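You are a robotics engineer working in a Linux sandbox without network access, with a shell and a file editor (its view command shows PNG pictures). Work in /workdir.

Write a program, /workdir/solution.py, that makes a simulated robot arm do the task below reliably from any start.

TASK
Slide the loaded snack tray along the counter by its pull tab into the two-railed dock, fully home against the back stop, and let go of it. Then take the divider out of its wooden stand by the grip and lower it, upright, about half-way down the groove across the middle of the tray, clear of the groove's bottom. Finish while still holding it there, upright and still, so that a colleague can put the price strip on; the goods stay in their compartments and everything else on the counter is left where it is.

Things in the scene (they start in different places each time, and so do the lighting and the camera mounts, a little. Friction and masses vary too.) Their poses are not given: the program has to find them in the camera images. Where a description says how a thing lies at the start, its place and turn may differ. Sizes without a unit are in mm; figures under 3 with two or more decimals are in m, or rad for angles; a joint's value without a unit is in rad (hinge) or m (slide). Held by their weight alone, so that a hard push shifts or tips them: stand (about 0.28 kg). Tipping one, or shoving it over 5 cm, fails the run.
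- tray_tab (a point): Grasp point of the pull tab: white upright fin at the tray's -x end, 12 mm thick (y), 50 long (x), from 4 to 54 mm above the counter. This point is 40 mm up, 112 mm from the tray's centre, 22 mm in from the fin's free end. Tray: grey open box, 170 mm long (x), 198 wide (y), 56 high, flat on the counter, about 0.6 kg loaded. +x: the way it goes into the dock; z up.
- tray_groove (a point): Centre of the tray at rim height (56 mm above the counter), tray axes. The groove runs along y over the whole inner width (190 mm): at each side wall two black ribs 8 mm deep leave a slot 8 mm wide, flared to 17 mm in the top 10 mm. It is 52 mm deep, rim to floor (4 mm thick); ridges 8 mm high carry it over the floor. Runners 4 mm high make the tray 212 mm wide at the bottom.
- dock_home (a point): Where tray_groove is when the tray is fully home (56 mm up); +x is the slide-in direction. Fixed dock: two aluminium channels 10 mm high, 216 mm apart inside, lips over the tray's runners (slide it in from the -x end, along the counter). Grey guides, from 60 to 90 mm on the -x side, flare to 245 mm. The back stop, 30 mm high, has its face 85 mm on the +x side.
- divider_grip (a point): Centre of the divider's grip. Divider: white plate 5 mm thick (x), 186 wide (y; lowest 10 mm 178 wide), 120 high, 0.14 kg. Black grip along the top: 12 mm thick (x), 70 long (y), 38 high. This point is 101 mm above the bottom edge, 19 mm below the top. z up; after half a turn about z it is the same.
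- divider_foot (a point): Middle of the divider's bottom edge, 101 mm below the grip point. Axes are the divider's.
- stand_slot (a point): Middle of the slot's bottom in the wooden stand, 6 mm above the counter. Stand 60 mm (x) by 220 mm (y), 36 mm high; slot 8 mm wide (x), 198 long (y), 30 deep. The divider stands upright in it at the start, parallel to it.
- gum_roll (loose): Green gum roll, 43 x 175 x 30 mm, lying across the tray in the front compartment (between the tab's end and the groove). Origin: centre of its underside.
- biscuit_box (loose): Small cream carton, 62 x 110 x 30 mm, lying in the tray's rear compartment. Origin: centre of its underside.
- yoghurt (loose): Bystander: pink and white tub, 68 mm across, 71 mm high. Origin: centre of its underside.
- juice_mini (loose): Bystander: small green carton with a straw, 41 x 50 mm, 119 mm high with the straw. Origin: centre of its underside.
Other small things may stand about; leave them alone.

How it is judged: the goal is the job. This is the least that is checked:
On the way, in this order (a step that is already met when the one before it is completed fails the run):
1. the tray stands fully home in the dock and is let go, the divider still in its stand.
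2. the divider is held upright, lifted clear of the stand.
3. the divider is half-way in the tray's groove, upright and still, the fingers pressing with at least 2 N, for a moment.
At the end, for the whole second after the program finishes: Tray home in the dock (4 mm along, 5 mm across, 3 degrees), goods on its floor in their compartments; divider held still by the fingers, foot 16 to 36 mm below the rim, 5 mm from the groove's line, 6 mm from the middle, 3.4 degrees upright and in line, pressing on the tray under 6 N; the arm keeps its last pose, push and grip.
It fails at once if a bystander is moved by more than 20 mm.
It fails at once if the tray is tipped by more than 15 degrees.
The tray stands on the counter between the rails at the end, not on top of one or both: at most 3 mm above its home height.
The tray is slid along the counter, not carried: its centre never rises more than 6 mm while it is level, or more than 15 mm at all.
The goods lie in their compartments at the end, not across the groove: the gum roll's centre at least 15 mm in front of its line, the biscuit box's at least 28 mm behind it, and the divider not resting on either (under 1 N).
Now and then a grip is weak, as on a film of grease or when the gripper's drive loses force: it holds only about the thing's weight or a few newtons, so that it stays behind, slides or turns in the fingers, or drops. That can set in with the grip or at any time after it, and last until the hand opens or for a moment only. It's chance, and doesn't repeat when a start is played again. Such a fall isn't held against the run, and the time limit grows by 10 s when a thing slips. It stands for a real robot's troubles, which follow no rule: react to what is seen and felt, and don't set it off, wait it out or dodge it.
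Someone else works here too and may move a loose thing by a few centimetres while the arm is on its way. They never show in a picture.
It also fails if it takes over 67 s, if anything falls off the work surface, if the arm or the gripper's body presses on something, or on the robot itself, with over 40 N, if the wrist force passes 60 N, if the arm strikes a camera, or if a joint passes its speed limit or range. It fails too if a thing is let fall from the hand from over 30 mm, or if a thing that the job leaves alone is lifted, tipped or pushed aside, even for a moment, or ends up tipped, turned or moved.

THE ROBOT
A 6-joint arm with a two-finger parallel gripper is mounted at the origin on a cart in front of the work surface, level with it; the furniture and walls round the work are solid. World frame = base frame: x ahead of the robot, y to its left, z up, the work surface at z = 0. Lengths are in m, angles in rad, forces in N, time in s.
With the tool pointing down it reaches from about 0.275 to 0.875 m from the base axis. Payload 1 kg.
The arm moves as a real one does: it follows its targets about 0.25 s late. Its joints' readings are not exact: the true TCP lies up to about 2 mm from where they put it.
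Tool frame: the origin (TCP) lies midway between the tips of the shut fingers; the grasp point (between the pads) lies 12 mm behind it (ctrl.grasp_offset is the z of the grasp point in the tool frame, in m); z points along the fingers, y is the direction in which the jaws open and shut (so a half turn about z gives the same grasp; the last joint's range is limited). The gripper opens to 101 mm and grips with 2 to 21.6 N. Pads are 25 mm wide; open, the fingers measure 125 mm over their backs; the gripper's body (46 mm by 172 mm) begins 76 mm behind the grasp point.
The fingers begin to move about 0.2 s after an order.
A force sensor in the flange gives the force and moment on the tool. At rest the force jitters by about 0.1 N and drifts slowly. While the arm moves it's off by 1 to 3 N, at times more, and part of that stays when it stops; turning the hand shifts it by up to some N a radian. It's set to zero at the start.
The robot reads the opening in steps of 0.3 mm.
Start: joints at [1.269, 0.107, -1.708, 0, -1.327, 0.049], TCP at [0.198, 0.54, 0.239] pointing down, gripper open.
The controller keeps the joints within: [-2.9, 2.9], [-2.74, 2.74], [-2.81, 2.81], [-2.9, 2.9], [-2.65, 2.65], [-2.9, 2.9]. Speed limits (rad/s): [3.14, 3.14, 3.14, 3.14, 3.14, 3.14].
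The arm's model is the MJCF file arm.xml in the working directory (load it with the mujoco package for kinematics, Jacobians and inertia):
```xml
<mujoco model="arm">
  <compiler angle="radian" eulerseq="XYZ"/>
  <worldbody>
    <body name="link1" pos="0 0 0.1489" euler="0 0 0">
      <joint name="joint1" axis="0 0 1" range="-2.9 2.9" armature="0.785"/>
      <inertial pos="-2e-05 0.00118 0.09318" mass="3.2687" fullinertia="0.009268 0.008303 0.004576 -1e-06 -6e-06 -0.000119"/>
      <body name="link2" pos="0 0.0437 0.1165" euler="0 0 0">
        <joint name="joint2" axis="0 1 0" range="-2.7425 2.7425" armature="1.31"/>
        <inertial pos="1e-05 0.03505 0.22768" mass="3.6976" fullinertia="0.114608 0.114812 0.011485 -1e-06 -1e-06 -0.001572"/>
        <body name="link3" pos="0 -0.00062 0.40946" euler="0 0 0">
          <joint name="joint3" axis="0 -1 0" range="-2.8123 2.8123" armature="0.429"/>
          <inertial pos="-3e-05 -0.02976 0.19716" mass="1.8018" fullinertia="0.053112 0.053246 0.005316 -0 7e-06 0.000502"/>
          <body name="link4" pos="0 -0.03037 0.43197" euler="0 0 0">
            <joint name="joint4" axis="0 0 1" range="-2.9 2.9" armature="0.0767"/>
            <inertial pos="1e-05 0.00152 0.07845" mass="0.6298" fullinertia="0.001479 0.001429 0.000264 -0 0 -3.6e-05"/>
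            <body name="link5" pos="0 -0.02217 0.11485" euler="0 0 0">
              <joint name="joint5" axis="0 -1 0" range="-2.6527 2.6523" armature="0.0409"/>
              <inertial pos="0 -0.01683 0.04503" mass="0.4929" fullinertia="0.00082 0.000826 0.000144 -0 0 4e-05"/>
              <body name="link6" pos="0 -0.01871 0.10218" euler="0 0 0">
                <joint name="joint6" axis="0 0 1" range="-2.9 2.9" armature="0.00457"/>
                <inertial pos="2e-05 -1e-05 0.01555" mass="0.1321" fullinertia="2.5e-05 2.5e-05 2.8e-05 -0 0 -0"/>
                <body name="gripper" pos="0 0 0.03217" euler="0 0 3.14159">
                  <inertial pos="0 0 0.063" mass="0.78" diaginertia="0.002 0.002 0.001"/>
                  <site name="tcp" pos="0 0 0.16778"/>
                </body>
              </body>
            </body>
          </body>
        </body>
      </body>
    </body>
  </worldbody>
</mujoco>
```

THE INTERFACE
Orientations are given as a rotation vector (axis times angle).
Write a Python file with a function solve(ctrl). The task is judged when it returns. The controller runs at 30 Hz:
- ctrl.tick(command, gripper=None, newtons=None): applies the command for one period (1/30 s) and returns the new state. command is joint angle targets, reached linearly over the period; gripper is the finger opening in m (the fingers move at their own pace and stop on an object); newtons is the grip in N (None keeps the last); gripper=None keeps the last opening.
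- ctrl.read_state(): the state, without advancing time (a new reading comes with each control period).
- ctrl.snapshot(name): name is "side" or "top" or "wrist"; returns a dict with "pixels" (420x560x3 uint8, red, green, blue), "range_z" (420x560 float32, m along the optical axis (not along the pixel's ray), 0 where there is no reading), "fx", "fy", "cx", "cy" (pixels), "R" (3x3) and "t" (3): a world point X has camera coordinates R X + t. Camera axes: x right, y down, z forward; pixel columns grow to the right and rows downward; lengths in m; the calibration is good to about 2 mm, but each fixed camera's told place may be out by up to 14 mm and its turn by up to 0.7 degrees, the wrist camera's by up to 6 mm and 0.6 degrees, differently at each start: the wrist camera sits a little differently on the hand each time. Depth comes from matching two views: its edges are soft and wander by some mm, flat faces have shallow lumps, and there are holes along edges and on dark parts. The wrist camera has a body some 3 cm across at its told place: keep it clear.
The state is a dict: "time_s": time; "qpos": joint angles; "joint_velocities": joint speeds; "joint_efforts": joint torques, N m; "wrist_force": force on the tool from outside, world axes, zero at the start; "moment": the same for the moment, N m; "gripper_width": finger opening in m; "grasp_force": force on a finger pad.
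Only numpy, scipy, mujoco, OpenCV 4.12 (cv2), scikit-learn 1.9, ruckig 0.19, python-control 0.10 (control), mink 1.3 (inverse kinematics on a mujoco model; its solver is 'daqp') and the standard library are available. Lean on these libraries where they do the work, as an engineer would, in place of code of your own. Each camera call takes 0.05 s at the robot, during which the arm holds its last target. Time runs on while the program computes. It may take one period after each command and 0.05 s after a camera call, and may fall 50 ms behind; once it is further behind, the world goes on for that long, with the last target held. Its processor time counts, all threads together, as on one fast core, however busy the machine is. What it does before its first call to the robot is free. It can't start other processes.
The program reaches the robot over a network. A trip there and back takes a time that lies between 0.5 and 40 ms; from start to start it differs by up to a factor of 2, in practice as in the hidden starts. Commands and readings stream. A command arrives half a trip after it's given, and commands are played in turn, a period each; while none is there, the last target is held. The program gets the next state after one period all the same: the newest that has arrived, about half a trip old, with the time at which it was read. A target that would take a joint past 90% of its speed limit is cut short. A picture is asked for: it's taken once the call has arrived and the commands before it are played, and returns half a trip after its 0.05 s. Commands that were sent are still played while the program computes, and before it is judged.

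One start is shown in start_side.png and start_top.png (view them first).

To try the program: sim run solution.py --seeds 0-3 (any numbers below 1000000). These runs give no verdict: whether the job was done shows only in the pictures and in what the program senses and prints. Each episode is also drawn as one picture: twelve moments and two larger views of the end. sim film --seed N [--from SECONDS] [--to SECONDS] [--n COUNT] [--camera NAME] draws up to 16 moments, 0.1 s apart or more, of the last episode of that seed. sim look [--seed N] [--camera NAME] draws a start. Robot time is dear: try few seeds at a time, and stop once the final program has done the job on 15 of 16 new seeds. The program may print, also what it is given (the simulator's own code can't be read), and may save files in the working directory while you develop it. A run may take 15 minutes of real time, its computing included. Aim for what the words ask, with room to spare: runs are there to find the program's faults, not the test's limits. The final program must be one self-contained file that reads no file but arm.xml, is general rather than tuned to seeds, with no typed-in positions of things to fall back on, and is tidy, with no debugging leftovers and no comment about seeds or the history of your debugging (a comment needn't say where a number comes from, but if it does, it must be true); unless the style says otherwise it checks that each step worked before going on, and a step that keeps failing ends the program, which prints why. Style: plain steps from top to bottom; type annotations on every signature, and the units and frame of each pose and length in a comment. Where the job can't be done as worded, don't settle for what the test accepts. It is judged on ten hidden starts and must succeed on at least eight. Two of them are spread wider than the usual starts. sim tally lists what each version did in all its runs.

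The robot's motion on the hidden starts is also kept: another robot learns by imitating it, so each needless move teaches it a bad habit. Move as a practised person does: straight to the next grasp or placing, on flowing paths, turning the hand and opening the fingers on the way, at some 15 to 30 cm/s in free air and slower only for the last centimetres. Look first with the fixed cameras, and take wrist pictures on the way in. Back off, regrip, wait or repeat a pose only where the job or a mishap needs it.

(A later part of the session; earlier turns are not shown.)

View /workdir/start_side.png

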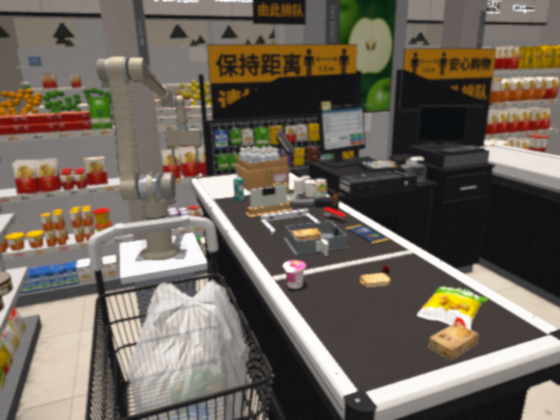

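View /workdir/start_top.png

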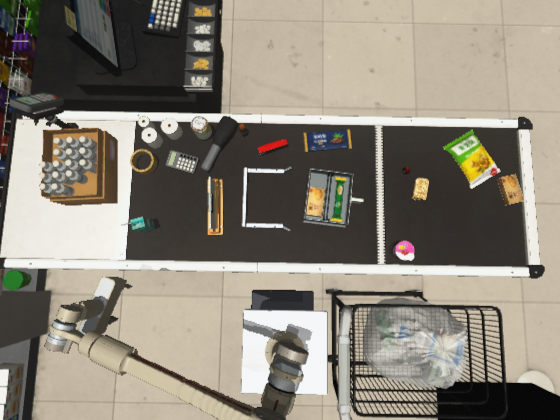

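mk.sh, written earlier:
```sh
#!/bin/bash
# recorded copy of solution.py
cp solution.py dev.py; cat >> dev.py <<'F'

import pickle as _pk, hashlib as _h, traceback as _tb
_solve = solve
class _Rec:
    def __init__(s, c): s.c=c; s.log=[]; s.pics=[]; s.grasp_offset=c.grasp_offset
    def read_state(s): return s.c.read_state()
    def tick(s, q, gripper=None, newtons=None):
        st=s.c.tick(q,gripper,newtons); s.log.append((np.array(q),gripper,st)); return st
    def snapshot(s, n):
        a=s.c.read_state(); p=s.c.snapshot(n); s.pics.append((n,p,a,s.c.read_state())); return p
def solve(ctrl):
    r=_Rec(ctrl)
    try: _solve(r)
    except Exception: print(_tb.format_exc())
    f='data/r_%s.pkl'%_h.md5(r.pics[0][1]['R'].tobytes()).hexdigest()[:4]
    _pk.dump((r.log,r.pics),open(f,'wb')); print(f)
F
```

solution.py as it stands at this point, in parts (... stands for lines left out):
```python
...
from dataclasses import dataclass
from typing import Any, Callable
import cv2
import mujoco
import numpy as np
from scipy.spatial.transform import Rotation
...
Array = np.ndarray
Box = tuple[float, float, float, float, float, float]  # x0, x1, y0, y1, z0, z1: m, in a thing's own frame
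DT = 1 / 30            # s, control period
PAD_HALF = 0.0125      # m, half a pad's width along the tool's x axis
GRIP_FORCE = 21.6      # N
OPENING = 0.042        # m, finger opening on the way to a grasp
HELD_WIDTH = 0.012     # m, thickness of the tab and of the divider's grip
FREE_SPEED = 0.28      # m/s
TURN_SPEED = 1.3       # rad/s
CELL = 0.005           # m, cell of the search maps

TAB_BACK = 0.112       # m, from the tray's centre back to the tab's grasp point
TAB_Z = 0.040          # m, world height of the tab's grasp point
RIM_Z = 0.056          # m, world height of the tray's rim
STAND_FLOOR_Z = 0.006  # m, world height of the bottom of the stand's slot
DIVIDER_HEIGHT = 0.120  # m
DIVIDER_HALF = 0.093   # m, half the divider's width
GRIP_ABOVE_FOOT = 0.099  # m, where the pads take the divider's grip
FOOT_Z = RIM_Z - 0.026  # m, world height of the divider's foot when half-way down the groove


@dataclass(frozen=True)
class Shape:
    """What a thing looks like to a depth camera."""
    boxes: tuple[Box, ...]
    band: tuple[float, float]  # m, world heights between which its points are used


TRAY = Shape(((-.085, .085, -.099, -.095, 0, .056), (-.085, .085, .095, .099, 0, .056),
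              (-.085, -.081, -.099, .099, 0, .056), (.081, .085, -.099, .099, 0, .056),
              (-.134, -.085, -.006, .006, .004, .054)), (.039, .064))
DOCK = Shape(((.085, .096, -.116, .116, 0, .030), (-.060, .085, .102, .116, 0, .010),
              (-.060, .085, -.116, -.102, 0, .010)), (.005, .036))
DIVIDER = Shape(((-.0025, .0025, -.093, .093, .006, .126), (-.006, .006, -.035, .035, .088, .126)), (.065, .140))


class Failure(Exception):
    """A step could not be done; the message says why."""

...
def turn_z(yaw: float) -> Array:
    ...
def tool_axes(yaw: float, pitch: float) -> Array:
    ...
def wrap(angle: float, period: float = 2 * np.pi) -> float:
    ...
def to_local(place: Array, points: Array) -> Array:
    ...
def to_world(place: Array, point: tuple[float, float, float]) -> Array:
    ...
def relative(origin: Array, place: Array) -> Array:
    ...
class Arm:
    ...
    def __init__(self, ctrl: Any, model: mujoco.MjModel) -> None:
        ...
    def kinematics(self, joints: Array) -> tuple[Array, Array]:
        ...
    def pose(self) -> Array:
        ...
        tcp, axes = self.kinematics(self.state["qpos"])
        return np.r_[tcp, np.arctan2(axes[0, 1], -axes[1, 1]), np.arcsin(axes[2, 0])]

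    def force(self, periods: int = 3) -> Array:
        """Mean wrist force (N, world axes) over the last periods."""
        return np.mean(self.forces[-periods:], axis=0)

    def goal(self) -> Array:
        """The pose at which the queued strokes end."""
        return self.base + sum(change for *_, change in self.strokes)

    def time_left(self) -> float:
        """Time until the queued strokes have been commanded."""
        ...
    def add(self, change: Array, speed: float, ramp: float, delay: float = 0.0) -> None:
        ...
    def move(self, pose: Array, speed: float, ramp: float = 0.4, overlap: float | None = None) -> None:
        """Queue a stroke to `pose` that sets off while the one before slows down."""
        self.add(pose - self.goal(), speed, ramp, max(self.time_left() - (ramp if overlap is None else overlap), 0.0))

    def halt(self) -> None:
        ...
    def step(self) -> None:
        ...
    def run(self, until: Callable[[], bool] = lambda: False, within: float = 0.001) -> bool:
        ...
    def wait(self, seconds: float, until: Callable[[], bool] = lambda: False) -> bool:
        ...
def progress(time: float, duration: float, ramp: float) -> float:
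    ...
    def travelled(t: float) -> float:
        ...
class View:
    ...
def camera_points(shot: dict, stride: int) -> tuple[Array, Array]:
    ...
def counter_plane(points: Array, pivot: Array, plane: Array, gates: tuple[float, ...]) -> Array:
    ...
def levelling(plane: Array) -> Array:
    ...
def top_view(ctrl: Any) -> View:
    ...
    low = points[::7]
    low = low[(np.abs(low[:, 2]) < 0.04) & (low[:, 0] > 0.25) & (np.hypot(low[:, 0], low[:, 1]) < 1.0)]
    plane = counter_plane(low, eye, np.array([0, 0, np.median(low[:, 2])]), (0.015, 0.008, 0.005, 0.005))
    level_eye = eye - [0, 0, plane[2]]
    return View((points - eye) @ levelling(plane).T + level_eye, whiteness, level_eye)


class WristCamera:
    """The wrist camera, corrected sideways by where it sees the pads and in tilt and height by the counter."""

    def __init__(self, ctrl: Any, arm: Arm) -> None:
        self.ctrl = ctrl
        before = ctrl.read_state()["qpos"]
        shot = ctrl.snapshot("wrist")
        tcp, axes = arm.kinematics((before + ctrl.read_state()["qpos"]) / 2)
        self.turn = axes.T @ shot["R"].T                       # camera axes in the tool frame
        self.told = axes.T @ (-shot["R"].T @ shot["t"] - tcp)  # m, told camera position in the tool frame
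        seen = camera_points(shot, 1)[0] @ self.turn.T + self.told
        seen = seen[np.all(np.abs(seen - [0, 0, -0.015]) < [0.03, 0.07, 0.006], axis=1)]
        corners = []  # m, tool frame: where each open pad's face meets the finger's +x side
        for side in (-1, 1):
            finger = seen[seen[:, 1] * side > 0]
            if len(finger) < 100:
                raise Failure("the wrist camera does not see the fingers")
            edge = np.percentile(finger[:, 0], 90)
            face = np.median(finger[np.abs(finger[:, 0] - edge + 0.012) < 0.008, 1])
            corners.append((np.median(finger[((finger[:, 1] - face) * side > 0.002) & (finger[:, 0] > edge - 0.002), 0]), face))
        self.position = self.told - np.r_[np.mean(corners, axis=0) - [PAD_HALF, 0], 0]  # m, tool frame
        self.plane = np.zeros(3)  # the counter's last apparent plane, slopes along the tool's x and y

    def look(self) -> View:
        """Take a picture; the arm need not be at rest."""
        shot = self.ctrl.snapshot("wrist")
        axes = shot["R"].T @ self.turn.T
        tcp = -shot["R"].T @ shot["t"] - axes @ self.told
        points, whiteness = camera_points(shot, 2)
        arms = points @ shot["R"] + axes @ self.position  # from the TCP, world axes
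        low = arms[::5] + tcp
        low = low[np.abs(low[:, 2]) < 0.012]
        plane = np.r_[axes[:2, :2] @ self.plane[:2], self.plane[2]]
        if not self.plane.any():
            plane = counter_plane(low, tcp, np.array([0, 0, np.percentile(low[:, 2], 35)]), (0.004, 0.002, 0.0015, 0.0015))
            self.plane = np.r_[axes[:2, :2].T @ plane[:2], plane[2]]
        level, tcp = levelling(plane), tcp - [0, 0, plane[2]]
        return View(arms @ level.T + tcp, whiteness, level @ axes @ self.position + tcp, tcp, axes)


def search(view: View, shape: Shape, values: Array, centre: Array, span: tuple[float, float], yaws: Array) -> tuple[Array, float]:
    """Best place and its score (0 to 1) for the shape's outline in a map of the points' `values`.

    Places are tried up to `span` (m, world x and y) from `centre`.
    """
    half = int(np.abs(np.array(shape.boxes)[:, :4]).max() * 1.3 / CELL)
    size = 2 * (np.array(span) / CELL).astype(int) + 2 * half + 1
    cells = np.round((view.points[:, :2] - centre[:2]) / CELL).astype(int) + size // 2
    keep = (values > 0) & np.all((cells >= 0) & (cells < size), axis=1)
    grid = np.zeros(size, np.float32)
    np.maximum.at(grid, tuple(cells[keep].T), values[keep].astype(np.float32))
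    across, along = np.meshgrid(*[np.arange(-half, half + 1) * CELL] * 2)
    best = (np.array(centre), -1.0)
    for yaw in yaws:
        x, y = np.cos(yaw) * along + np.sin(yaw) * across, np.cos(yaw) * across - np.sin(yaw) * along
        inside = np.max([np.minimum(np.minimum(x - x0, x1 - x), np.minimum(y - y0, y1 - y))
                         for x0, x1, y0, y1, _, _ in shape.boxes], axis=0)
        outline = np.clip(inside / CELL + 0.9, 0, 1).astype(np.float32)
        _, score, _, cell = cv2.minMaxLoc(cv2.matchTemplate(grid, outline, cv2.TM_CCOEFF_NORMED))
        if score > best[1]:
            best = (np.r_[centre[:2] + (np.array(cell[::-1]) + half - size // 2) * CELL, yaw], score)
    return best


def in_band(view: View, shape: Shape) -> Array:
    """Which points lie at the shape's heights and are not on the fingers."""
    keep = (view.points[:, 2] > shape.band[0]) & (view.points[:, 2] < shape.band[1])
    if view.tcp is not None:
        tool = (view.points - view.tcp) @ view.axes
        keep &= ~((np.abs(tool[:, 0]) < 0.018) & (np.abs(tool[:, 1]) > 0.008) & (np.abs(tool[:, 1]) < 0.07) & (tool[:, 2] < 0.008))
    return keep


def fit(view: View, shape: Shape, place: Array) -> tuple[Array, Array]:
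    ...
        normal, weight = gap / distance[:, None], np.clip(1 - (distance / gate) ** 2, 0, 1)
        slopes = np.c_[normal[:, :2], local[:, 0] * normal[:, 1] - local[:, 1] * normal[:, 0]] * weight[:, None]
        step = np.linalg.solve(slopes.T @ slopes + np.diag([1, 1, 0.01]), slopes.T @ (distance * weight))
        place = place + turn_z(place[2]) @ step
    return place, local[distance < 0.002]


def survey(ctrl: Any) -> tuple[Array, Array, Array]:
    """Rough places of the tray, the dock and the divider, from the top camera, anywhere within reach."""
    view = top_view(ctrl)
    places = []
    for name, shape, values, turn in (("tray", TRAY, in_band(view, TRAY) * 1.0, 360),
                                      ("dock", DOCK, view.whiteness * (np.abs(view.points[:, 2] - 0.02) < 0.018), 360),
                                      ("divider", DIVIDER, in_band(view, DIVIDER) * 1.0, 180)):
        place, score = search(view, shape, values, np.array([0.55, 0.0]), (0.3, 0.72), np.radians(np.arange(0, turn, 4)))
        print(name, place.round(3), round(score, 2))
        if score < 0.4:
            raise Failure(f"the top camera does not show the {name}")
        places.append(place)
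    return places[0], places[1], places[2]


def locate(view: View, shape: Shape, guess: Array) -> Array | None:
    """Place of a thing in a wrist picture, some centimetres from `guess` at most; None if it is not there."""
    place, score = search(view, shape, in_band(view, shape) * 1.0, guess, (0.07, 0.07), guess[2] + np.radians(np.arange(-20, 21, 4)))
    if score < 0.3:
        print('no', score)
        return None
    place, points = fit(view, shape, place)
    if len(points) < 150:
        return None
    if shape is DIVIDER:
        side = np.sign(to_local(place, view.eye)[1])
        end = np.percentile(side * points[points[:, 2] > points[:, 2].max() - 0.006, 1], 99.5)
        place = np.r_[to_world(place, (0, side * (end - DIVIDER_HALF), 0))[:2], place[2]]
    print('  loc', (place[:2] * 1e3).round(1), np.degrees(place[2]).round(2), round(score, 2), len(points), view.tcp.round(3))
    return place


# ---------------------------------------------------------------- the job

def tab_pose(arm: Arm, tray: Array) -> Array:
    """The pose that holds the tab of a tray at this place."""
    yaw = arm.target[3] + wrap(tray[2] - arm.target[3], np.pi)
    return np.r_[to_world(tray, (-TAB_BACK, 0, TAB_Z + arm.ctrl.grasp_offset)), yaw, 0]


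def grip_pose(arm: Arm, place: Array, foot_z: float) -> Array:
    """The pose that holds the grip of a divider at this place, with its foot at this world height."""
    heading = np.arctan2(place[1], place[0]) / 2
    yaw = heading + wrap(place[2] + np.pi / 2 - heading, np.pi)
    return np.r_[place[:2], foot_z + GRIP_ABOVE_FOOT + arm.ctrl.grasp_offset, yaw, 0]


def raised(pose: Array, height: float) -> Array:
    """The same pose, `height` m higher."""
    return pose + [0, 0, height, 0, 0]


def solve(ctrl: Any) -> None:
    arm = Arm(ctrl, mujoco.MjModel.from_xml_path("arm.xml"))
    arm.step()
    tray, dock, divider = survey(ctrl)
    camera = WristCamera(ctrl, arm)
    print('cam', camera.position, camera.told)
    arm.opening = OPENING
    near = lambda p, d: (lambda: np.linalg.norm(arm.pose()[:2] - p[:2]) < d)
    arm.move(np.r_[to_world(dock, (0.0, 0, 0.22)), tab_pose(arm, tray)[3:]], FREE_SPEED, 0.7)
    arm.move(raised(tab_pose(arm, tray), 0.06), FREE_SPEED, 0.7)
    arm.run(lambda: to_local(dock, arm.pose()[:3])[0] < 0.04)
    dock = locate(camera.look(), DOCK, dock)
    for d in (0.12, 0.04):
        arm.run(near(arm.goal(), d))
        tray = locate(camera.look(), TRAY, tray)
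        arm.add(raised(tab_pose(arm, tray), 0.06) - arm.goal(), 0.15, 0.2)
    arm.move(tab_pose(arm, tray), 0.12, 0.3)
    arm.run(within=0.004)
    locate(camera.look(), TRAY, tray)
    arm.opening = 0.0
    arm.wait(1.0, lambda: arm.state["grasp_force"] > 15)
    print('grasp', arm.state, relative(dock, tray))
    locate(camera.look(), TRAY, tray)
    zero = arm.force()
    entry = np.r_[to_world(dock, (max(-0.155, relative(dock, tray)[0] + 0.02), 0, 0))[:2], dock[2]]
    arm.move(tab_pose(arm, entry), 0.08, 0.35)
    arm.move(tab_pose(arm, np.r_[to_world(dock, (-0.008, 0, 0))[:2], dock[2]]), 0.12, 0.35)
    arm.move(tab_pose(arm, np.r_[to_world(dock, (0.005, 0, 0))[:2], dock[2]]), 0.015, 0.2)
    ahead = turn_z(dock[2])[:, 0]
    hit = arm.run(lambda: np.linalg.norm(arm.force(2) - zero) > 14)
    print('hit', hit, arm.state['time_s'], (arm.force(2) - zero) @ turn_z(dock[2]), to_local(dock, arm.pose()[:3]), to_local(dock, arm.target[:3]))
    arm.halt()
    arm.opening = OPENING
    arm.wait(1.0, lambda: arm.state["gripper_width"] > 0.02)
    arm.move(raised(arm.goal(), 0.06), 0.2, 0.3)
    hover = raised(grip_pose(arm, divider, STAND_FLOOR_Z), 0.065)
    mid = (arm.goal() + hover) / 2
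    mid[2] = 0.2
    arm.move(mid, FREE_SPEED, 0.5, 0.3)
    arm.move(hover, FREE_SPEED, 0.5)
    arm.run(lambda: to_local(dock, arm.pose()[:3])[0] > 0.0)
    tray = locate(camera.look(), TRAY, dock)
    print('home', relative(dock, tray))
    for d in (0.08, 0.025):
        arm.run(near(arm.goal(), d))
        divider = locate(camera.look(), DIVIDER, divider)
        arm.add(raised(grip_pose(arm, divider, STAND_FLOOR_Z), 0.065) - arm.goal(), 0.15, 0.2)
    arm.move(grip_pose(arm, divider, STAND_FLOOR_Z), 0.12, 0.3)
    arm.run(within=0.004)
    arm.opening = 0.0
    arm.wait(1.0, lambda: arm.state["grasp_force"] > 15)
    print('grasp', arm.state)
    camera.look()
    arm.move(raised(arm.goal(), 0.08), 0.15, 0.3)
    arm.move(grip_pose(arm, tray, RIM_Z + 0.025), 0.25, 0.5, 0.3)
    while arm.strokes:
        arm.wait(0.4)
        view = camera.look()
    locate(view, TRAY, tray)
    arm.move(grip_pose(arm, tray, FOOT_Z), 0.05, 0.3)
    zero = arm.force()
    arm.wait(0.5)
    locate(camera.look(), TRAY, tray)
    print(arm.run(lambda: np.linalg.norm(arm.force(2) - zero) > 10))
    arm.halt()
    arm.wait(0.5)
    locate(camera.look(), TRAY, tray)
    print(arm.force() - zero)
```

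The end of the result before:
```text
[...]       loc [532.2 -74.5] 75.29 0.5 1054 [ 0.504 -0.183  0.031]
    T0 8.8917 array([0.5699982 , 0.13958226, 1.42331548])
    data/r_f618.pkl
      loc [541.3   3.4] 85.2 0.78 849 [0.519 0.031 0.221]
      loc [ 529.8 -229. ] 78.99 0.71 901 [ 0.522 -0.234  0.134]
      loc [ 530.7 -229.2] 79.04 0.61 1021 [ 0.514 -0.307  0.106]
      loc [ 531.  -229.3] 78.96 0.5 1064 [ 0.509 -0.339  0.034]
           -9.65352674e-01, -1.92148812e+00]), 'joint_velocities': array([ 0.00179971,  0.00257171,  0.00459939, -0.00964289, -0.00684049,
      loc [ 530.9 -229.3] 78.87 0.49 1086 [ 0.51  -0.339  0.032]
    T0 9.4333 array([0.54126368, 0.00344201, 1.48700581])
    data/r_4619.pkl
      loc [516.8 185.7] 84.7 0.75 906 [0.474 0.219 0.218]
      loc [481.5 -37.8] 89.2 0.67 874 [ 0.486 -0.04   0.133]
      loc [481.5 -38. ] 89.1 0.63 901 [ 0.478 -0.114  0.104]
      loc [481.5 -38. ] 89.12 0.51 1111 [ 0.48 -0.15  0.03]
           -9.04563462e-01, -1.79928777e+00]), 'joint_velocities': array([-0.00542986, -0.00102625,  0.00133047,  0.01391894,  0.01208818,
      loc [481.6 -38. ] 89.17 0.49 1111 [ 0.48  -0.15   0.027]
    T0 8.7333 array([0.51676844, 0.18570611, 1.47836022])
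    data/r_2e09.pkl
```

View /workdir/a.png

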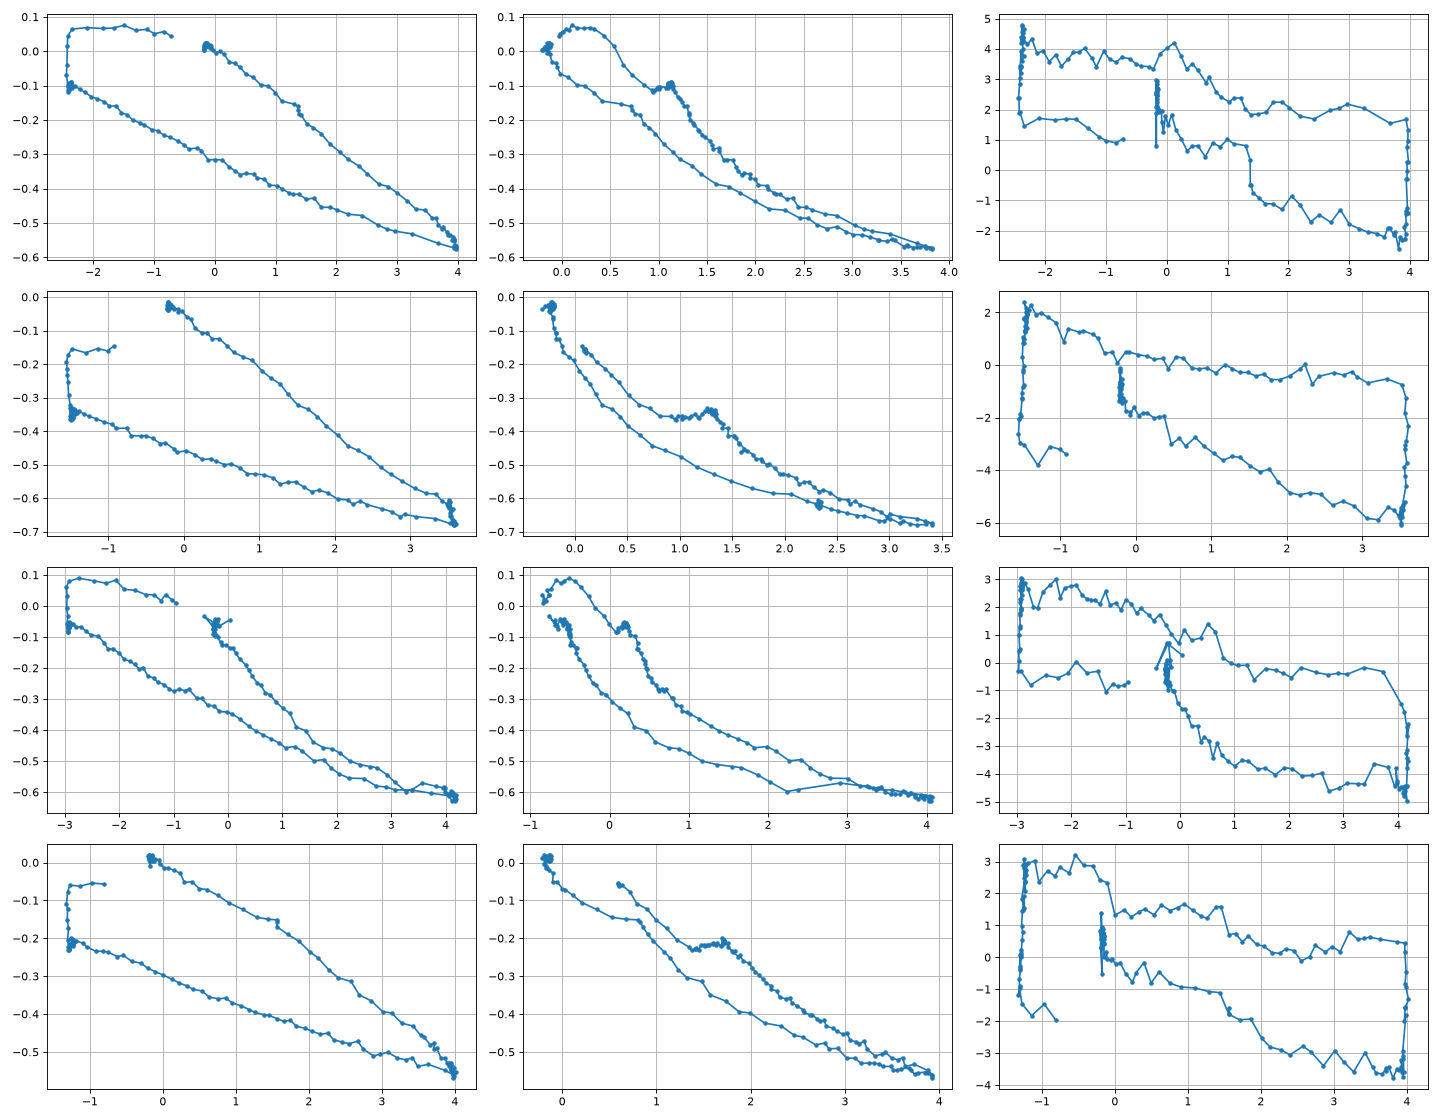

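```bash
cd /workdir; python - <<'E'
s=open('solution.py').read()
a=s.index("class WristCamera:");b=s.index("def search(")
s=s[:a]+'''class WristCamera:
    """The wrist camera, corrected sideways by where it sees the pads and in tilt and height by the counter."""

    def __init__(self, ctrl: Any, arm: Arm) -> None:
        self.ctrl = ctrl
        before = ctrl.read_state()["qpos"]
        shot = ctrl.snapshot("wrist")
        tcp, axes = arm.kinematics((before + ctrl.read_state()["qpos"]) / 2)
        self.told_axes = axes.T @ shot["R"].T                           # camera axes in the tool frame
        self.told_position = axes.T @ (-shot["R"].T @ shot["t"] - tcp)  # m, tool frame
        seen = camera_points(shot, 1)[0] @ self.told_axes.T + self.told_position
        seen = seen[np.all(np.abs(seen - [0, 0, -0.015]) < [0.03, 0.07, 0.006], axis=1)]
        corners = np.zeros((2, 3))  # m, tool frame: where each open pad's face meets its finger's +x side
        for corner, side in zip(corners, (-1, 1)):
            finger = seen[seen[:, 1] * side > 0]
            if len(finger) < 100:
                raise Failure("the wrist camera does not see the fingers")
            edge = np.percentile(finger[:, 0], 90)
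            corner[1] = np.median(finger[np.abs(finger[:, 0] - edge + 0.012) < 0.008, 1])
            corner[0] = np.median(finger[((finger[:, 1] - corner[1]) * side > 0.002) & (finger[:, 0] > edge - 0.002), 0])
        twist = turn_z(np.arctan2(*(corners[1] - corners[0])[:2]))
        self.axes = twist @ self.told_axes
        self.position = twist @ (self.told_position - corners.mean(axis=0)) + [PAD_HALF, 0, 0]  # m, tool frame
        self.plane: Array | None = None  # the counter as last seen, with slopes along the tool's x and y

    def look(self) -> View:
        """Take a picture; the arm need not be at rest."""
        shot = self.ctrl.snapshot("wrist")
        axes = shot["R"].T @ self.told_axes.T
        tcp = -shot["R"].T @ shot["t"] - axes @ self.told_position
        points, whiteness = camera_points(shot, 2)
        points = points @ (axes @ self.axes).T + axes @ self.position  # from the TCP, world axes
        low = points[::5] + tcp
        low = low[np.abs(low[:, 2]) < 0.012]
        if self.plane is None:
            plane = counter_plane(low, tcp, np.array([0, 0, np.percentile(low[:, 2], 35)]), (0.004, 0.002, 0.0015, 0.0015))
        else:
            plane = np.r_[np.linalg.solve(axes[:2, :2].T, self.plane[:2]), self.plane[2]]
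            if tcp[2] > 0.12:  # lower down, too little of the counter is in view
                plane = counter_plane(low, tcp, plane, (0.0015, 0.0015, 0.0015))
        self.plane = np.r_[axes[:2, :2].T @ plane[:2], plane[2]]
        level, origin = levelling(plane), tcp - [0, 0, plane[2]]
        return View(points @ level.T + origin, whiteness, level @ axes @ self.position + origin, tcp, axes)


'''+s[b:]
s=s.replace("(tool[:, 2] < 0.008))","(tool[:, 2] < 0.012))")
s=s.replace("((.085, .096, -.116, .116, 0, .030), (-.060, .085, .102, .116, 0, .010),\n              (-.060, .085, -.116, -.102, 0, .010))","((.085, .096, -.116, .116, 0, .030), (-.060, .085, .1025, .1155, 0, .010),\n              (-.060, .085, -.1155, -.1025, 0, .010))")
a=s.index("def survey(")
s=s[:a]+'''def survey(ctrl: Any) -> tuple[Array, Array, Array]:
    """Rough places of the dock, the tray and the divider, from the top camera."""
    view = top_view(ctrl)
    height = view.points[:, 2]

    def find(name: str, shape: Shape, values: Array, centre: Array, span: tuple[float, float], yaws: Array) -> Array:
        place, score = search(view, shape, values, centre, span, yaws)
        print(name, place.round(3), round(score, 2)) #DBG
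        if score < 0.35:
            raise Failure(f"the top camera does not show the {name}")
        return place

    reach = np.array([0.55, 0.0]), (0.30, 0.72)  # m, world: middle and half size of the counter within reach
    dock = find("dock", DOCK, view.whiteness * (np.abs(height - 0.02) < 0.018), *reach, np.radians(np.arange(0, 360, 5)))
    tray = find("tray", TRAY, np.minimum(height - 0.02, 0.025) * (height < 0.075), to_world(dock, (-0.25, 0, 0)),
                (0.2, 0.2), dock[2] + np.radians(np.arange(-48, 49, 4)))
    divider = find("divider", DIVIDER, in_band(view, DIVIDER) * 1.0, *reach, np.radians(np.arange(0, 180, 4)))
    return dock, tray, divider


def locate(view: View, shape: Shape, guess: Array) -> Array | None:
    """Place of a thing in a wrist picture, some centimetres from `guess` at most; None if it is not there."""
    place, score = search(view, shape, in_band(view, shape) * 1.0, guess, (0.07, 0.07), guess[2] + np.radians(np.arange(-20, 21, 4)))
    if score < 0.42:
        print('  no', score) #DBG
        return None
    place, points = fit(view, shape, place)
    if len(points) < 150:
        return None
    if shape is DIVIDER:  # a finger may hide one end, so go by the end on the camera's side
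        side = np.sign(to_local(place, view.tcp + view.axes[:, 0])[1])
        end = np.percentile(side * points[points[:, 2] > np.percentile(points[:, 2], 90) - 0.004, 1], 99.5)
        place = np.r_[to_world(place, (0, side * (end - DIVIDER_HALF), 0))[:2], place[2]]
    print('  loc', (place[:2] * 1e3).round(1), np.degrees(place[2]).round(2), round(score, 2), len(points), view.tcp.round(3)) #DBG
    return place


def tray_in_hand(view: View) -> Array:
    """Place of the held tray relative to the hand: (x, y, yaw) from the TCP and the tool's heading."""
    hand = np.r_[view.tcp[:2], np.arctan2(view.axes[1, 0], view.axes[0, 0])]
    tray, points = fit(view, TRAY, np.r_[to_world(hand, (TAB_BACK - 0.004, 0, 0))[:2], hand[2]])
    if len(points) < 150:
        raise Failure("the wrist camera does not show the tray at the fingers")
    print('  tray in hand', (relative(hand, tray) * [1e3, 1e3, 57.3]).round(2)) #DBG
    return relative(hand, tray)


def divider_in_hand(view: View) -> Array | None:
    """How the divider is held: the middle of its top edge (m, tool frame) and its turn about the tool's y axis.

    None if it is not between the fingers.
    """
    tool = (view.points - view.tcp) @ view.axes
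    tool = tool[(tool[:, 0] > PAD_HALF + 0.004) & (tool[:, 0] < 0.11) & (np.abs(tool[:, 1]) < 0.009) & (np.abs(tool[:, 2]) < 0.075)]
    edge = tool[(np.abs(tool[:, 1]) < 0.0013) & (tool[:, 2] < 0.04)][:, ::2]
    if len(edge) < 60:
        return None
    dx, dz, *origin = cv2.fitLine(edge.astype(np.float32), cv2.DIST_L1, 0, 1e-4, 1e-3).ravel()
    tilt = np.arctan(dz / dx)
    along_axis, down_axis = np.array([np.cos(tilt), np.sin(tilt)]), np.array([-np.sin(tilt), np.cos(tilt)])
    along, down = (tool[:, ::2] - origin) @ along_axis, (tool[:, ::2] - origin) @ down_axis
    plate = tool[(down > 0.005) & (down < 0.045) & (tool[:, 1] < 0), 1]
    if len(plate) < 60:
        return None
    face = np.median(plate)  # the plate's face on the camera's side
    grip = along[(np.abs(tool[:, 1] - face + 0.003) < 0.0017) & (np.abs(down - 0.010) < 0.012)]
    if len(grip) < 15:
        return None
    x, z = origin + (np.percentile(grip, 90) - GRIP_HALF) * along_axis
    print('  hold', (np.array([x, face + 0.0025, z, tilt]) * [1e3, 1e3, 1e3, 57.3]).round(2), len(edge), len(grip), view.tcp.round(3)) #DBG
    return np.array([x, face + 0.0025, z, tilt])


def slip(before: Array, after: Array) -> float:
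    """How far (m) a corner of the divider has moved in the fingers between two holds."""
    return np.hypot(*(after - before)[[0, 2]]) + abs(after[3] - before[3]) * DIVIDER_HALF


# ---------------------------------------------------------------- hand poses

def tab_pose(arm: Arm, tray: Array, hold: Array = np.array([TAB_BACK, 0, 0])) -> Array:
    """The pose for a tray at this place, held as `tray_in_hand` tells."""
    yaw = arm.target[3] + wrap(tray[2] - hold[2] - arm.target[3])
    return np.r_[tray[:2] - turn_z(yaw)[:2, :2] @ hold[:2], TAB_Z + arm.ctrl.grasp_offset, yaw, 0]


def grip_pose(arm: Arm, place: Array, foot_z: float = STAND_FLOOR_Z, hold: Array | None = None) -> Array:
    """The pose for an upright divider at this place with its foot at this world height, held as `divider_in_hand` tells."""
    if hold is None:
        hold = np.array([0, 0, GRIP_ABOVE_FOOT - DIVIDER_HEIGHT + arm.ctrl.grasp_offset, 0])
    outward = np.arctan2(place[1], place[0]) / 2  # of the two equal grasps, the one that keeps the last joint in range
    yaw = outward + wrap(place[2] + np.pi / 2 - outward, np.pi)
    return np.r_[np.r_[place[:2], foot_z + DIVIDER_HEIGHT] - tool_axes(yaw, hold[3]) @ hold[:3], yaw, hold[3]]


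def raised(pose: Array, height: float) -> Array:
    """The same pose, `height` m higher."""
    return pose + [0, 0, height, 0, 0]


# ---------------------------------------------------------------- steps

def close_fingers(arm: Arm) -> bool:
    """Finish the queued descent and grip. False if the fingers land on something or close on the wrong thickness."""
    zero, goal = arm.force(6), arm.goal()

    def landed() -> bool:
        return arm.force(2)[2] - zero[2] > BUMP_FORCE

    arm.run(lambda: landed() or np.linalg.norm(arm.pose()[:3] - goal[:3]) < 0.008)
    if not landed():
        arm.opening = 0.0
        arm.wait(1.2, lambda: landed() or arm.state["grasp_force"] > GRIP_FORCE / 2)
        arm.wait(0.07)
        if not landed() and abs(arm.state["gripper_width"] - HELD_WIDTH) < 0.002:
            return True
    print('  close failed', arm.state['time_s'], arm.state['gripper_width'], arm.force(2) - zero) #DBG
    arm.halt()
    return False


def open_fingers(arm: Arm) -> None:
    """Let go, and return as soon as the pads are clear."""
    arm.opening = OPENING
    if not arm.wait(1.5, lambda: arm.state["gripper_width"] > HELD_WIDTH + 0.004):
        raise Failure("the fingers do not open")


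def take(arm: Arm, camera: WristCamera, name: str, shape: Shape, place: Array, pose_for: Callable[[Array], Array]) -> Array:
    """Go to a thing, aiming by wrist pictures on the way in, and grip it. Returns its place."""
    for _ in range(TRIES):
        arm.move(raised(pose_for(place), HOVER), FREE_SPEED, 0.6)
        arm.run(lambda: arm.time_left() < 0.7 and np.linalg.norm(arm.pose()[:2] - arm.goal()[:2]) < 0.14)
        seen = locate(camera.look(), shape, place)
        if seen is None:
            arm.run(within=0.01)
            seen = locate(camera.look(), shape, place)
        if seen is None:
            raise Failure(f"the {name} is not standing where it was seen")
        arm.add(pose_for(seen) - pose_for(place), 0.15, 0.25)
        place = seen
        arm.move(pose_for(place), 0.13, 0.3, overlap=0.5)
        arm.run(lambda: arm.target[2] < pose_for(place)[2] + 0.048)  # fingertips still above the thing
        seen = locate(camera.look(), shape, place)
        shift = np.full(5, np.inf) if seen is None else pose_for(seen) - pose_for(place)
        if np.linalg.norm(shift[:2]) > 0.008:
            print(f"The {name} has moved; aiming again.")
            arm.halt()
            place = place if seen is None else seen
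            continue
        arm.add(shift, 0.1, 0.15)
        place = seen
        if close_fingers(arm):
            return place
        print(f"Missed the {name}; trying again.")
        open_fingers(arm)
        arm.move(raised(arm.goal(), max(pose_for(place)[2] + HOVER - arm.goal()[2], 0)), 0.15, 0.3)
        arm.run(within=0.01)
    raise Failure(f"could not grip the {name}")


def slide_home(arm: Arm, camera: WristCamera, dock: Array) -> None:
    """Line the held tray up with the dock and push it in until it meets the back stop."""
    zero, sideways = arm.force(4), 0.0  # N, world axes; m, dock's y
    hold = tray_in_hand(camera.look())

    def pose_at(depth: float) -> Array:  # depth: m, the tray's centre along the dock's x
        return tab_pose(arm, np.r_[to_world(dock, (depth, sideways, 0))[:2], dock[2]], hold)

    def depth_now() -> float:
        return to_local(dock, arm.pose()[:3])[0] + hold[0]

    def resistance() -> Array:  # N, dock's axes
        return (arm.force(2) - zero) @ turn_z(dock[2])

    def blocked() -> bool:
        return resistance()[0] < -BLOCKED_FORCE

    for _ in range(TRIES):
        if depth_now() < MOUTH:
            arm.move(pose_at(np.clip(depth_now() + 0.01, MOUTH - 0.022, MOUTH - 0.008)), 0.08, 0.3)
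            arm.move(pose_at(MOUTH + 0.012), 0.06, 0.3)
        arm.move(pose_at(max(-0.008, depth_now())), 0.13, 0.3)
        arm.move(pose_at(0.004), 0.03, 0.25)
        arm.run(lambda: blocked() or depth_now() > -0.07)
        if not blocked():
            before = pose_at(0.0)
            hold[0] = tray_in_hand(camera.look())[0]  # the tab may have slid in the fingers
            arm.add(pose_at(0.0) - before, 0.05, 0.25)
            arm.wait(arm.time_left() + 0.3, blocked)
        side, stuck = np.sign(resistance()[1]), blocked() and depth_now() < -0.005
        print('  slide end', round(arm.state['time_s'], 2), round(depth_now() * 1e3, 1), resistance().round(1)) #DBG
        arm.halt()
        if not stuck:
            return
        print("The tray caught on the dock; easing it back.")
        arm.add(np.r_[turn_z(dock[2]) @ [-0.012, 0, 0], 0, 0], 0.05, 0.2)
        arm.run(within=0.003)
        hold, sideways = tray_in_hand(camera.look()), sideways + 0.0015 * side
    raise Failure("the tray keeps catching on the dock")


def is_home(dock: Array, tray: Array) -> bool:
    """Whether a tray at this place is fully home."""
    print('  home?', (relative(dock, tray) * [1e3, 1e3, 57.3]).round(2)) #DBG
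    return bool(np.all(np.abs(relative(dock, tray)) < [0.003, 0.0045, np.radians(2.5)]))


def dock_tray(arm: Arm, camera: WristCamera, dock: Array, tray: Array, divider: Array) -> tuple[Array, Array]:
    """Slide the tray home, let go and set off for the divider. Returns the places of the dock and the tray."""
    arm.move(np.r_[dock[:2], LOOK_Z, tab_pose(arm, tray)[3:]], FREE_SPEED, 0.6)
    arm.move(raised(tab_pose(arm, tray), HOVER), FREE_SPEED, 0.6)
    arm.run(lambda: np.linalg.norm(arm.pose()[:2] - dock[:2]) < 0.05)
    dock = locate(camera.look(), DOCK, dock)
    if dock is None:
        raise Failure("the wrist camera does not show the dock")
    for _ in range(TRIES):
        take(arm, camera, "tray", TRAY, tray, lambda place: tab_pose(arm, place))
        slide_home(arm, camera, dock)
        open_fingers(arm)
        arm.move(arm.goal() + np.r_[turn_z(dock[2]) @ [-0.003, 0, 0.055], 0, 0], 0.2, 0.3)
        hover = raised(grip_pose(arm, divider), HOVER)
        arm.move(np.r_[((arm.goal() + hover) / 2)[:2], LOOK_Z + 0.015, ((arm.goal() + hover) / 2)[3:]], FREE_SPEED, 0.6, overlap=0.35)
        arm.move(hover, FREE_SPEED, 0.6)
        arm.run(lambda: to_local(dock, arm.pose()[:3])[0] > -0.015)
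        tray = locate(camera.look(), TRAY, dock)
        if tray is None:
            raise Failure("the wrist camera does not show the tray in the dock")
        if is_home(dock, tray):
            return dock, tray
        print("The tray is not home yet; pushing again.")
        arm.brake()
    raise Failure("the tray does not stay home")


def regrip(arm: Arm, camera: WristCamera, place: Array, floor_z: float) -> None:
    """Stand a slipping divider on the bottom of the slot it is in (world height `floor_z`) and grip it afresh."""
    arm.halt()
    arm.wait(0.25)
    hold = divider_in_hand(camera.look()) if arm.gripping() else None
    if hold is not None:
        zero = arm.force()
        arm.move(grip_pose(arm, place, floor_z, hold), 0.05, 0.25)
        arm.run(lambda: arm.force(2)[2] - zero[2] > 4.0, within=0.002)
        arm.halt()
    open_fingers(arm)
    arm.wait(0.15)
    arm.move(grip_pose(arm, place, floor_z), 0.08, 0.25)
    if not close_fingers(arm):
        raise Failure("could not grip the divider again")


def lift_divider(arm: Arm, camera: WristCamera, divider: Array) -> Array:
    """Start the gripped divider on its way up out of the stand. Returns how it is held."""
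    for _ in range(TRIES):
        first = divider_in_hand(camera.look())
        if first is None:
            raise Failure("the wrist camera does not show the divider in the fingers")
        start = arm.pose()[2]
        arm.move(raised(arm.goal(), CARRY_Z - STAND_FLOOR_Z), 0.14, 0.3)
        arm.run(lambda: arm.pose()[2] > start + 0.008)
        hold = divider_in_hand(camera.look())
        if hold is not None and slip(first, hold) < 0.003:
            return hold
        print("The divider slips in the fingers; gripping it again in its stand.")
        regrip(arm, camera, divider, STAND_FLOOR_Z)
    raise Failure("the divider keeps slipping out of the fingers")


def carry_divider(arm: Arm, camera: WristCamera, tray: Array, hold: Array) -> tuple[Array, Array] | None:
    """Bring the divider over the groove. Returns the tray's place and the hold, or None if the divider was lost."""
    arm.move(grip_pose(arm, tray, CARRY_Z, hold), FREE_SPEED, 0.5, overlap=0.35)
    way = np.linalg.norm(arm.pose()[:2] - tray[:2])
    for distance in (0.65 * way, 0.04):
        arm.run(lambda: not arm.gripping() or np.linalg.norm(arm.pose()[:2] - arm.goal()[:2]) < distance)
        view = camera.look()
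        hold = divider_in_hand(view)
        if hold is None or not arm.gripping():
            return None
        if distance <= 0.04:
            tray = locate(view, TRAY, tray)
            if tray is None:
                raise Failure("the wrist camera does not show the tray under the divider")
        arm.add(grip_pose(arm, tray, CARRY_Z, hold) - arm.goal(), 0.15, 0.2)
    return tray, hold


def lower_divider(arm: Arm, camera: WristCamera, dock: Array, tray: Array, hold: Array) -> None:
    """Lower the divider half-way down the groove and make sure that it rests there, held and free."""
    for _ in range(TRIES + 2):
        zero = arm.force(8)
        arm.move(grip_pose(arm, tray, FOOT_Z, hold), 0.07, 0.3, overlap=0.25)
        bumped = arm.run(lambda: np.linalg.norm(arm.force(3) - zero) > BUMP_FORCE)
        if bumped:
            print("The divider meets resistance; lifting it to aim again.")
            arm.halt()
            arm.move(grip_pose(arm, tray, RIM_Z + 0.008, hold), 0.08, 0.25)
            arm.run()
        view = camera.look()
        before, hold, seen = hold, divider_in_hand(view), locate(view, TRAY, tray)
        if seen is None or not is_home(dock, seen):
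            raise Failure("the tray has left its home")
        tray = seen
        creeping = False
        if hold is not None and slip(before, hold) > 0.002:
            arm.wait(0.3)
            before, hold = hold, divider_in_hand(camera.look())
            creeping = hold is None or slip(before, hold) > 0.0008
        if hold is None or not arm.gripping() or (not bumped and (creeping or hold[2] > -0.018)):
            print("The divider slips in the fingers; gripping it again in the groove.")
            regrip(arm, camera, tray, TRAY_FLOOR_Z)
            hold = divider_in_hand(camera.look())
            if hold is None:
                raise Failure("the divider has fallen out of the fingers")
            continue
        error = np.abs(grip_pose(arm, tray, FOOT_Z, hold) - arm.pose())
        print('  err', (error * [1e3, 1e3, 1e3, 57.3, 57.3]).round(2), (arm.force() - zero).round(1), arm.state['grasp_force']) #DBG
        if not bumped and np.all(error < [0.0025, 0.0025, 0.004, np.radians(1.5), np.radians(1.5)]):
            return
    raise Failure("the divider does not come to rest half-way down the groove")


def solve(ctrl: Any) -> None:
    """Do the job, or print why it had to stop."""
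    arm = Arm(ctrl, mujoco.MjModel.from_xml_path("arm.xml"))
    try:
        arm.step()
        dock, tray, divider = survey(ctrl)
        camera = WristCamera(ctrl, arm)
        arm.opening = OPENING
        dock, tray = dock_tray(arm, camera, dock, tray, divider)
        for _ in range(TRIES):
            divider = take(arm, camera, "divider", DIVIDER, divider, lambda place: grip_pose(arm, place))
            hold = lift_divider(arm, camera, divider)
            carried = carry_divider(arm, camera, tray, hold)
            if carried is not None:
                break
            print("The divider was lost on the way; going back for it.")
            arm.brake()
            arm.opening = OPENING
        else:
            raise Failure("the divider keeps getting lost on the way")
        lower_divider(arm, camera, dock, *carried)
        print("Done: the tray is home and the divider is held half-way down its groove.")
    except Failure as reason:
        print(f"Stopped: {reason}.")
'''
s=s.replace('''CELL = 0.005 ''','''BUMP_FORCE = 7.0       # N, a change of wrist force that counts as a collision
BLOCKED_FORCE = 9.0    # N, more than sliding the tray takes
TRIES = 4
HOVER = 0.07           # m, height above a grasp from which the fingers come down
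LOOK_Z = 0.175         # m, world height of the TCP when passing over the dock
CELL = 0.005 ''')
s=s.replace('''STAND_FLOOR_Z =''','''MOUTH = -0.145         # m, dock's x of the tray's centre when its front reaches the channels
TRAY_FLOOR_Z = 0.004   # m, world height of the groove's bottom
STAND_FLOOR_Z =''')
s=s.replace('''GRIP_ABOVE_FOOT =''','''GRIP_HALF = 0.036      # m, half the grip's length as the depth camera sees it
GRIP_ABOVE_FOOT =''')
s=s.replace('''FOOT_Z = RIM_Z''','''CARRY_Z = RIM_Z + 0.028  # m, world height of the divider's foot while it is carried
FOOT_Z = RIM_Z''')
s=s.replace('''    def goal(self)''','''    def gripping(self) -> bool:
        """Whether there is still something between the fingers."""
        return self.state["gripper_width"] > HELD_WIDTH - 0.003

    def goal(self)''')
s=s.replace('''        self.add(pose - self.goal(), speed, ramp, max(self.time_left() - (ramp if overlap is None else overlap), 0.0))''','''        if np.abs(pose - self.goal()).max() > 1e-6:
            self.add(pose - self.goal(), speed, ramp, max(self.time_left() - (ramp if overlap is None else overlap), 0.0))

    def brake(self) -> None:
        """Drop the queued strokes and let the arm run out to the pose last commanded."""
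        self.strokes, self.base = [], self.target.copy()''')
open('solution.py','w').write(s)
E
./mk.sh; sim run dev.py --seeds 0-3 | grep -v drawn
```

```text
seed 0: ran (18.67 s, 0.22 s of it while the program computed)
  peaks (forces smoothed over 0.04 s; joint_speed as a share of its limit): {'wrist_N': 9.57, 'joint_speed': 0.44}
  printed:
    dock [0.605 0.005 1.396] 0.79
    tray [ 0.547 -0.201  1.466] 0.59
    divider [0.505 0.32  1.536] 0.82
      loc [590.8   7.4] 80.41 0.74 824 [0.577 0.034 0.177]
      loc [ 540.5 -197.3] 83.42 0.68 906 [ 0.563 -0.191  0.129]
      loc [ 541.2 -197.5] 83.47 0.61 1034 [ 0.54  -0.28   0.102]
      tray in hand [1.1201e+02 4.9000e-01 4.0000e-02]
      tray in hand [1.1196e+02 5.3000e-01 5.0000e-02]
      slide end 9.07 0.1 [-8.1 -0.3  5.3]
      loc [590.    7.6] 80.35 0.63 801 [0.555 0.013 0.146]
      home? [-0.01  0.83 -0.06]
      loc [487.  323.4] 87.09 0.74 1040 [0.526 0.195 0.18 ]
      loc [486.6 326.2] 84.33 0.69 1014 [0.507 0.289 0.165]
      hold [ -0.31  -0.75 -31.78   0.15] 691 322 [0.487 0.326 0.094]
      hold [ -0.6   -0.73 -31.86   0.1 ] 692 308 [0.485 0.325 0.111]
      hold [-4.600e-01 -6.700e-01 -3.168e+01 -2.000e-02] 697 322 [0.529 0.2   0.173]
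      hold [ -0.26  -0.69 -31.75   0.07] 691 320 [0.58  0.038 0.173]
      loc [590.3   7.9] 80.27 0.77 823 [0.58  0.038 0.173]
      hold [ -0.55  -0.73 -31.78   0.24] 675 306 [0.591 0.007 0.119]
      loc [590.5   7.8] 80.29 0.7 880 [0.591 0.007 0.119]
      home? [ 0.31  0.35 -0.12]
      err [0.34 0.18 0.85 0.02 0.13] [-0.  -0.1  0.7] 21.499084532260895
    Done: the tray is home and the divider is held half-way down its groove.
    data/r_8ef1.pkl
seed 1: ran (18.59 s, 0.21 s of it while the program computed)
  peaks (forces smoothed over 0.04 s; joint_speed as a share of its limit): {'wrist_N': 9.26, 'joint_speed': 0.49}
  printed:
    dock [0.57  0.095 1.745] 0.81
    tray [ 0.608 -0.131  1.676] 0.59
    divider [0.49  0.43  1.396] 0.72
      loc [571.3  88.4] 98.45 0.72 861 [0.542 0.124 0.178]
      loc [ 609.2 -134.4] 97.2 0.65 883 [ 0.602 -0.119  0.126]
      loc [ 609.9 -134.4] 97.22 0.62 1014 [ 0.617 -0.212  0.101]
      tray in hand [1.1204e+02 2.5000e-01 4.0000e-02]
      tray in hand [1.1201e+02 3.2000e-01 4.0000e-02]
      slide end 8.96 -0.5 [-8.3  0.   3.6]
      loc [570.7  88. ] 98.47 0.73 862 [0.566 0.085 0.137]
      home? [-0.36  0.6   0.02]
      loc [492.7 424.4] 81.55 0.74 980 [0.519 0.3   0.18 ]
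      loc [493.5 425.9] 79.63 0.68 849 [0.499 0.393 0.166]
      hold [ -0.12  -0.71 -31.44   0.15] 701 273 [0.494 0.426 0.094]
      hold [  0.07  -0.68 -31.39   0.09] 705 285 [0.492 0.424 0.11 ]
      hold [-3.000e-02 -6.300e-01 -3.144e+01  1.000e-01] 695 286 [0.525 0.297 0.174]
      hold [ -0.08  -0.67 -31.53   0.31] 695 275 [0.565 0.121 0.175]
      loc [570.8  88.2] 98.49 0.72 1000 [0.565 0.121 0.175]
      hold [ -0.13  -0.73 -31.39   0.19] 679 276 [0.571 0.088 0.119]
      loc [571.1  88.1] 98.38 0.71 1026 [0.571 0.088 0.119]
      home? [-0.25  0.25 -0.07]
      err [0.09 0.19 0.75 0.11 0.15] [-0.2  0.1  1. ] 21.509655117988586
    Done: the tray is home and the divider is held half-way down its groove.
    data/r_6acb.pkl
seed 2: ran (17.83 s, 0.19 s of it while the program computed)
  peaks (forces smoothed over 0.04 s; joint_speed as a share of its limit): {'wrist_N': 10.24, 'joint_speed': 0.48}
  printed:
    dock [0.575 0.135 1.396] 0.77
    tray [ 0.537 -0.081  1.326] 0.62
    divider [0.55  0.4   1.396] 0.75
      loc [569.8 138.8] 81.43 0.74 851 [0.546 0.156 0.177]
      loc [531.  -74.6] 75.51 0.67 852 [ 0.536 -0.068  0.129]
      loc [532.  -74.6] 75.61 0.61 988 [ 0.516 -0.157  0.104]
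      tray in hand [ 1.1198e+02  2.2000e-01 -7.0000e-02]
      tray in hand [ 1.1198e+02  1.7000e-01 -4.0000e-02]
      slide end 8.74 0.3 [-8.5 -1.4  5.2]
      loc [569.  138.8] 81.68 0.71 939 [0.553 0.134 0.146]
      home? [-0.09  0.85  0.25]
      loc [530.4 406.4] 78.87 0.78 952 [0.552 0.271 0.18 ]
      loc [534.1 406.6] 77.78 0.74 580 [0.547 0.367 0.165]
      hold [ -0.05  -0.49 -32.25   0.37] 710 306 [0.534 0.406 0.094]
      hold [-9.000e-02 -4.200e-01 -3.189e+01  2.000e-02] 708 277 [0.532 0.405 0.109]
      hold [  0.    -0.42 -32.16   0.28] 718 292 [0.549 0.301 0.173]
      hold [  0.06  -0.42 -32.22   0.26] 714 290 [0.566 0.17  0.174]
      loc [568.8 139.1] 81.61 0.72 1033 [0.566 0.17  0.174]
      hold [ -0.06  -0.41 -31.96   0.06] 728 265 [0.569 0.139 0.119]
      loc [569.1 139.1] 81.58 0.68 1028 [0.569 0.139 0.119]
      home? [0.19 0.83 0.15]
      err [0.07 0.04 0.64 0.03 0.23] [ 0.9 -0.8  0.4] 21.473152935504913
    Done: the tray is home and the divider is held half-way down its groove.
    data/r_f618.pkl
seed 3: ran (19.12 s, 0.22 s of it while the program computed)
  peaks (forces smoothed over 0.04 s; joint_speed as a share of its limit): {'wrist_N': 9.67, 'joint_speed': 0.51}
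  printed:
    dock [0.6   0.1   1.571] 0.81
    tray [ 0.61  -0.135  1.501] 0.59
    divider [0.525 0.305 1.466] 0.79
      loc [592.9 101.7] 91.48 0.71 901 [0.57  0.126 0.177]
      loc [ 602.5 -130.5] 86.66 0.7 921 [ 0.602 -0.119  0.126]
      loc [ 603.  -130.6] 86.68 0.61 978 [ 0.6   -0.212  0.101]
      tray in hand [1.1204e+02 6.1000e-01 7.0000e-02]
      tray in hand [1.12e+02 6.50e-01 1.00e-01]
      slide end 9.15 -0.5 [-8.6  0.9  5. ]
      loc [592.3 101.4] 91.35 0.66 846 [0.573 0.096 0.157]
      home? [-0.26  0.6  -0.13]
      loc [505.8 309.2] 82.71 0.75 1117 [0.555 0.177 0.182]
      loc [521.  307.5] 81.79 0.73 591 [0.526 0.276 0.168]
    The divider has moved; aiming again.
      loc [520.6 309.1] 80.52 0.71 555 [0.526 0.277 0.168]
      loc [520.3 306.9] 82.66 0.69 758 [0.523 0.301 0.161]
      hold [ 1.60e-01 -6.40e-01 -3.14e+01  3.00e-02] 688 309 [0.52  0.307 0.094]
      hold [  0.24  -0.68 -31.54   0.11] 681 302 [0.518 0.305 0.11 ]
      hold [  0.04  -0.64 -31.47   0.09] 689 326 [0.551 0.225 0.173]
      hold [  0.23  -0.67 -31.76   0.39] 684 315 [0.581 0.132 0.173]
      loc [592.7 101.4] 91.31 0.72 804 [0.581 0.132 0.173]
      hold [ -0.17  -0.66 -31.67   0.27] 677 324 [0.593 0.101 0.119]
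      loc [592.8 101.4] 91.34 0.68 1030 [0.593 0.101 0.119]
      home? [-0.23  0.09 -0.14]
      err [0.57 0.1  0.82 0.03 0.09] [0.3 0.  1.1] 21.593712866306305
    Done: the tray is home and the divider is held half-way down its groove.
    data/r_195c.pkl
4 run
```

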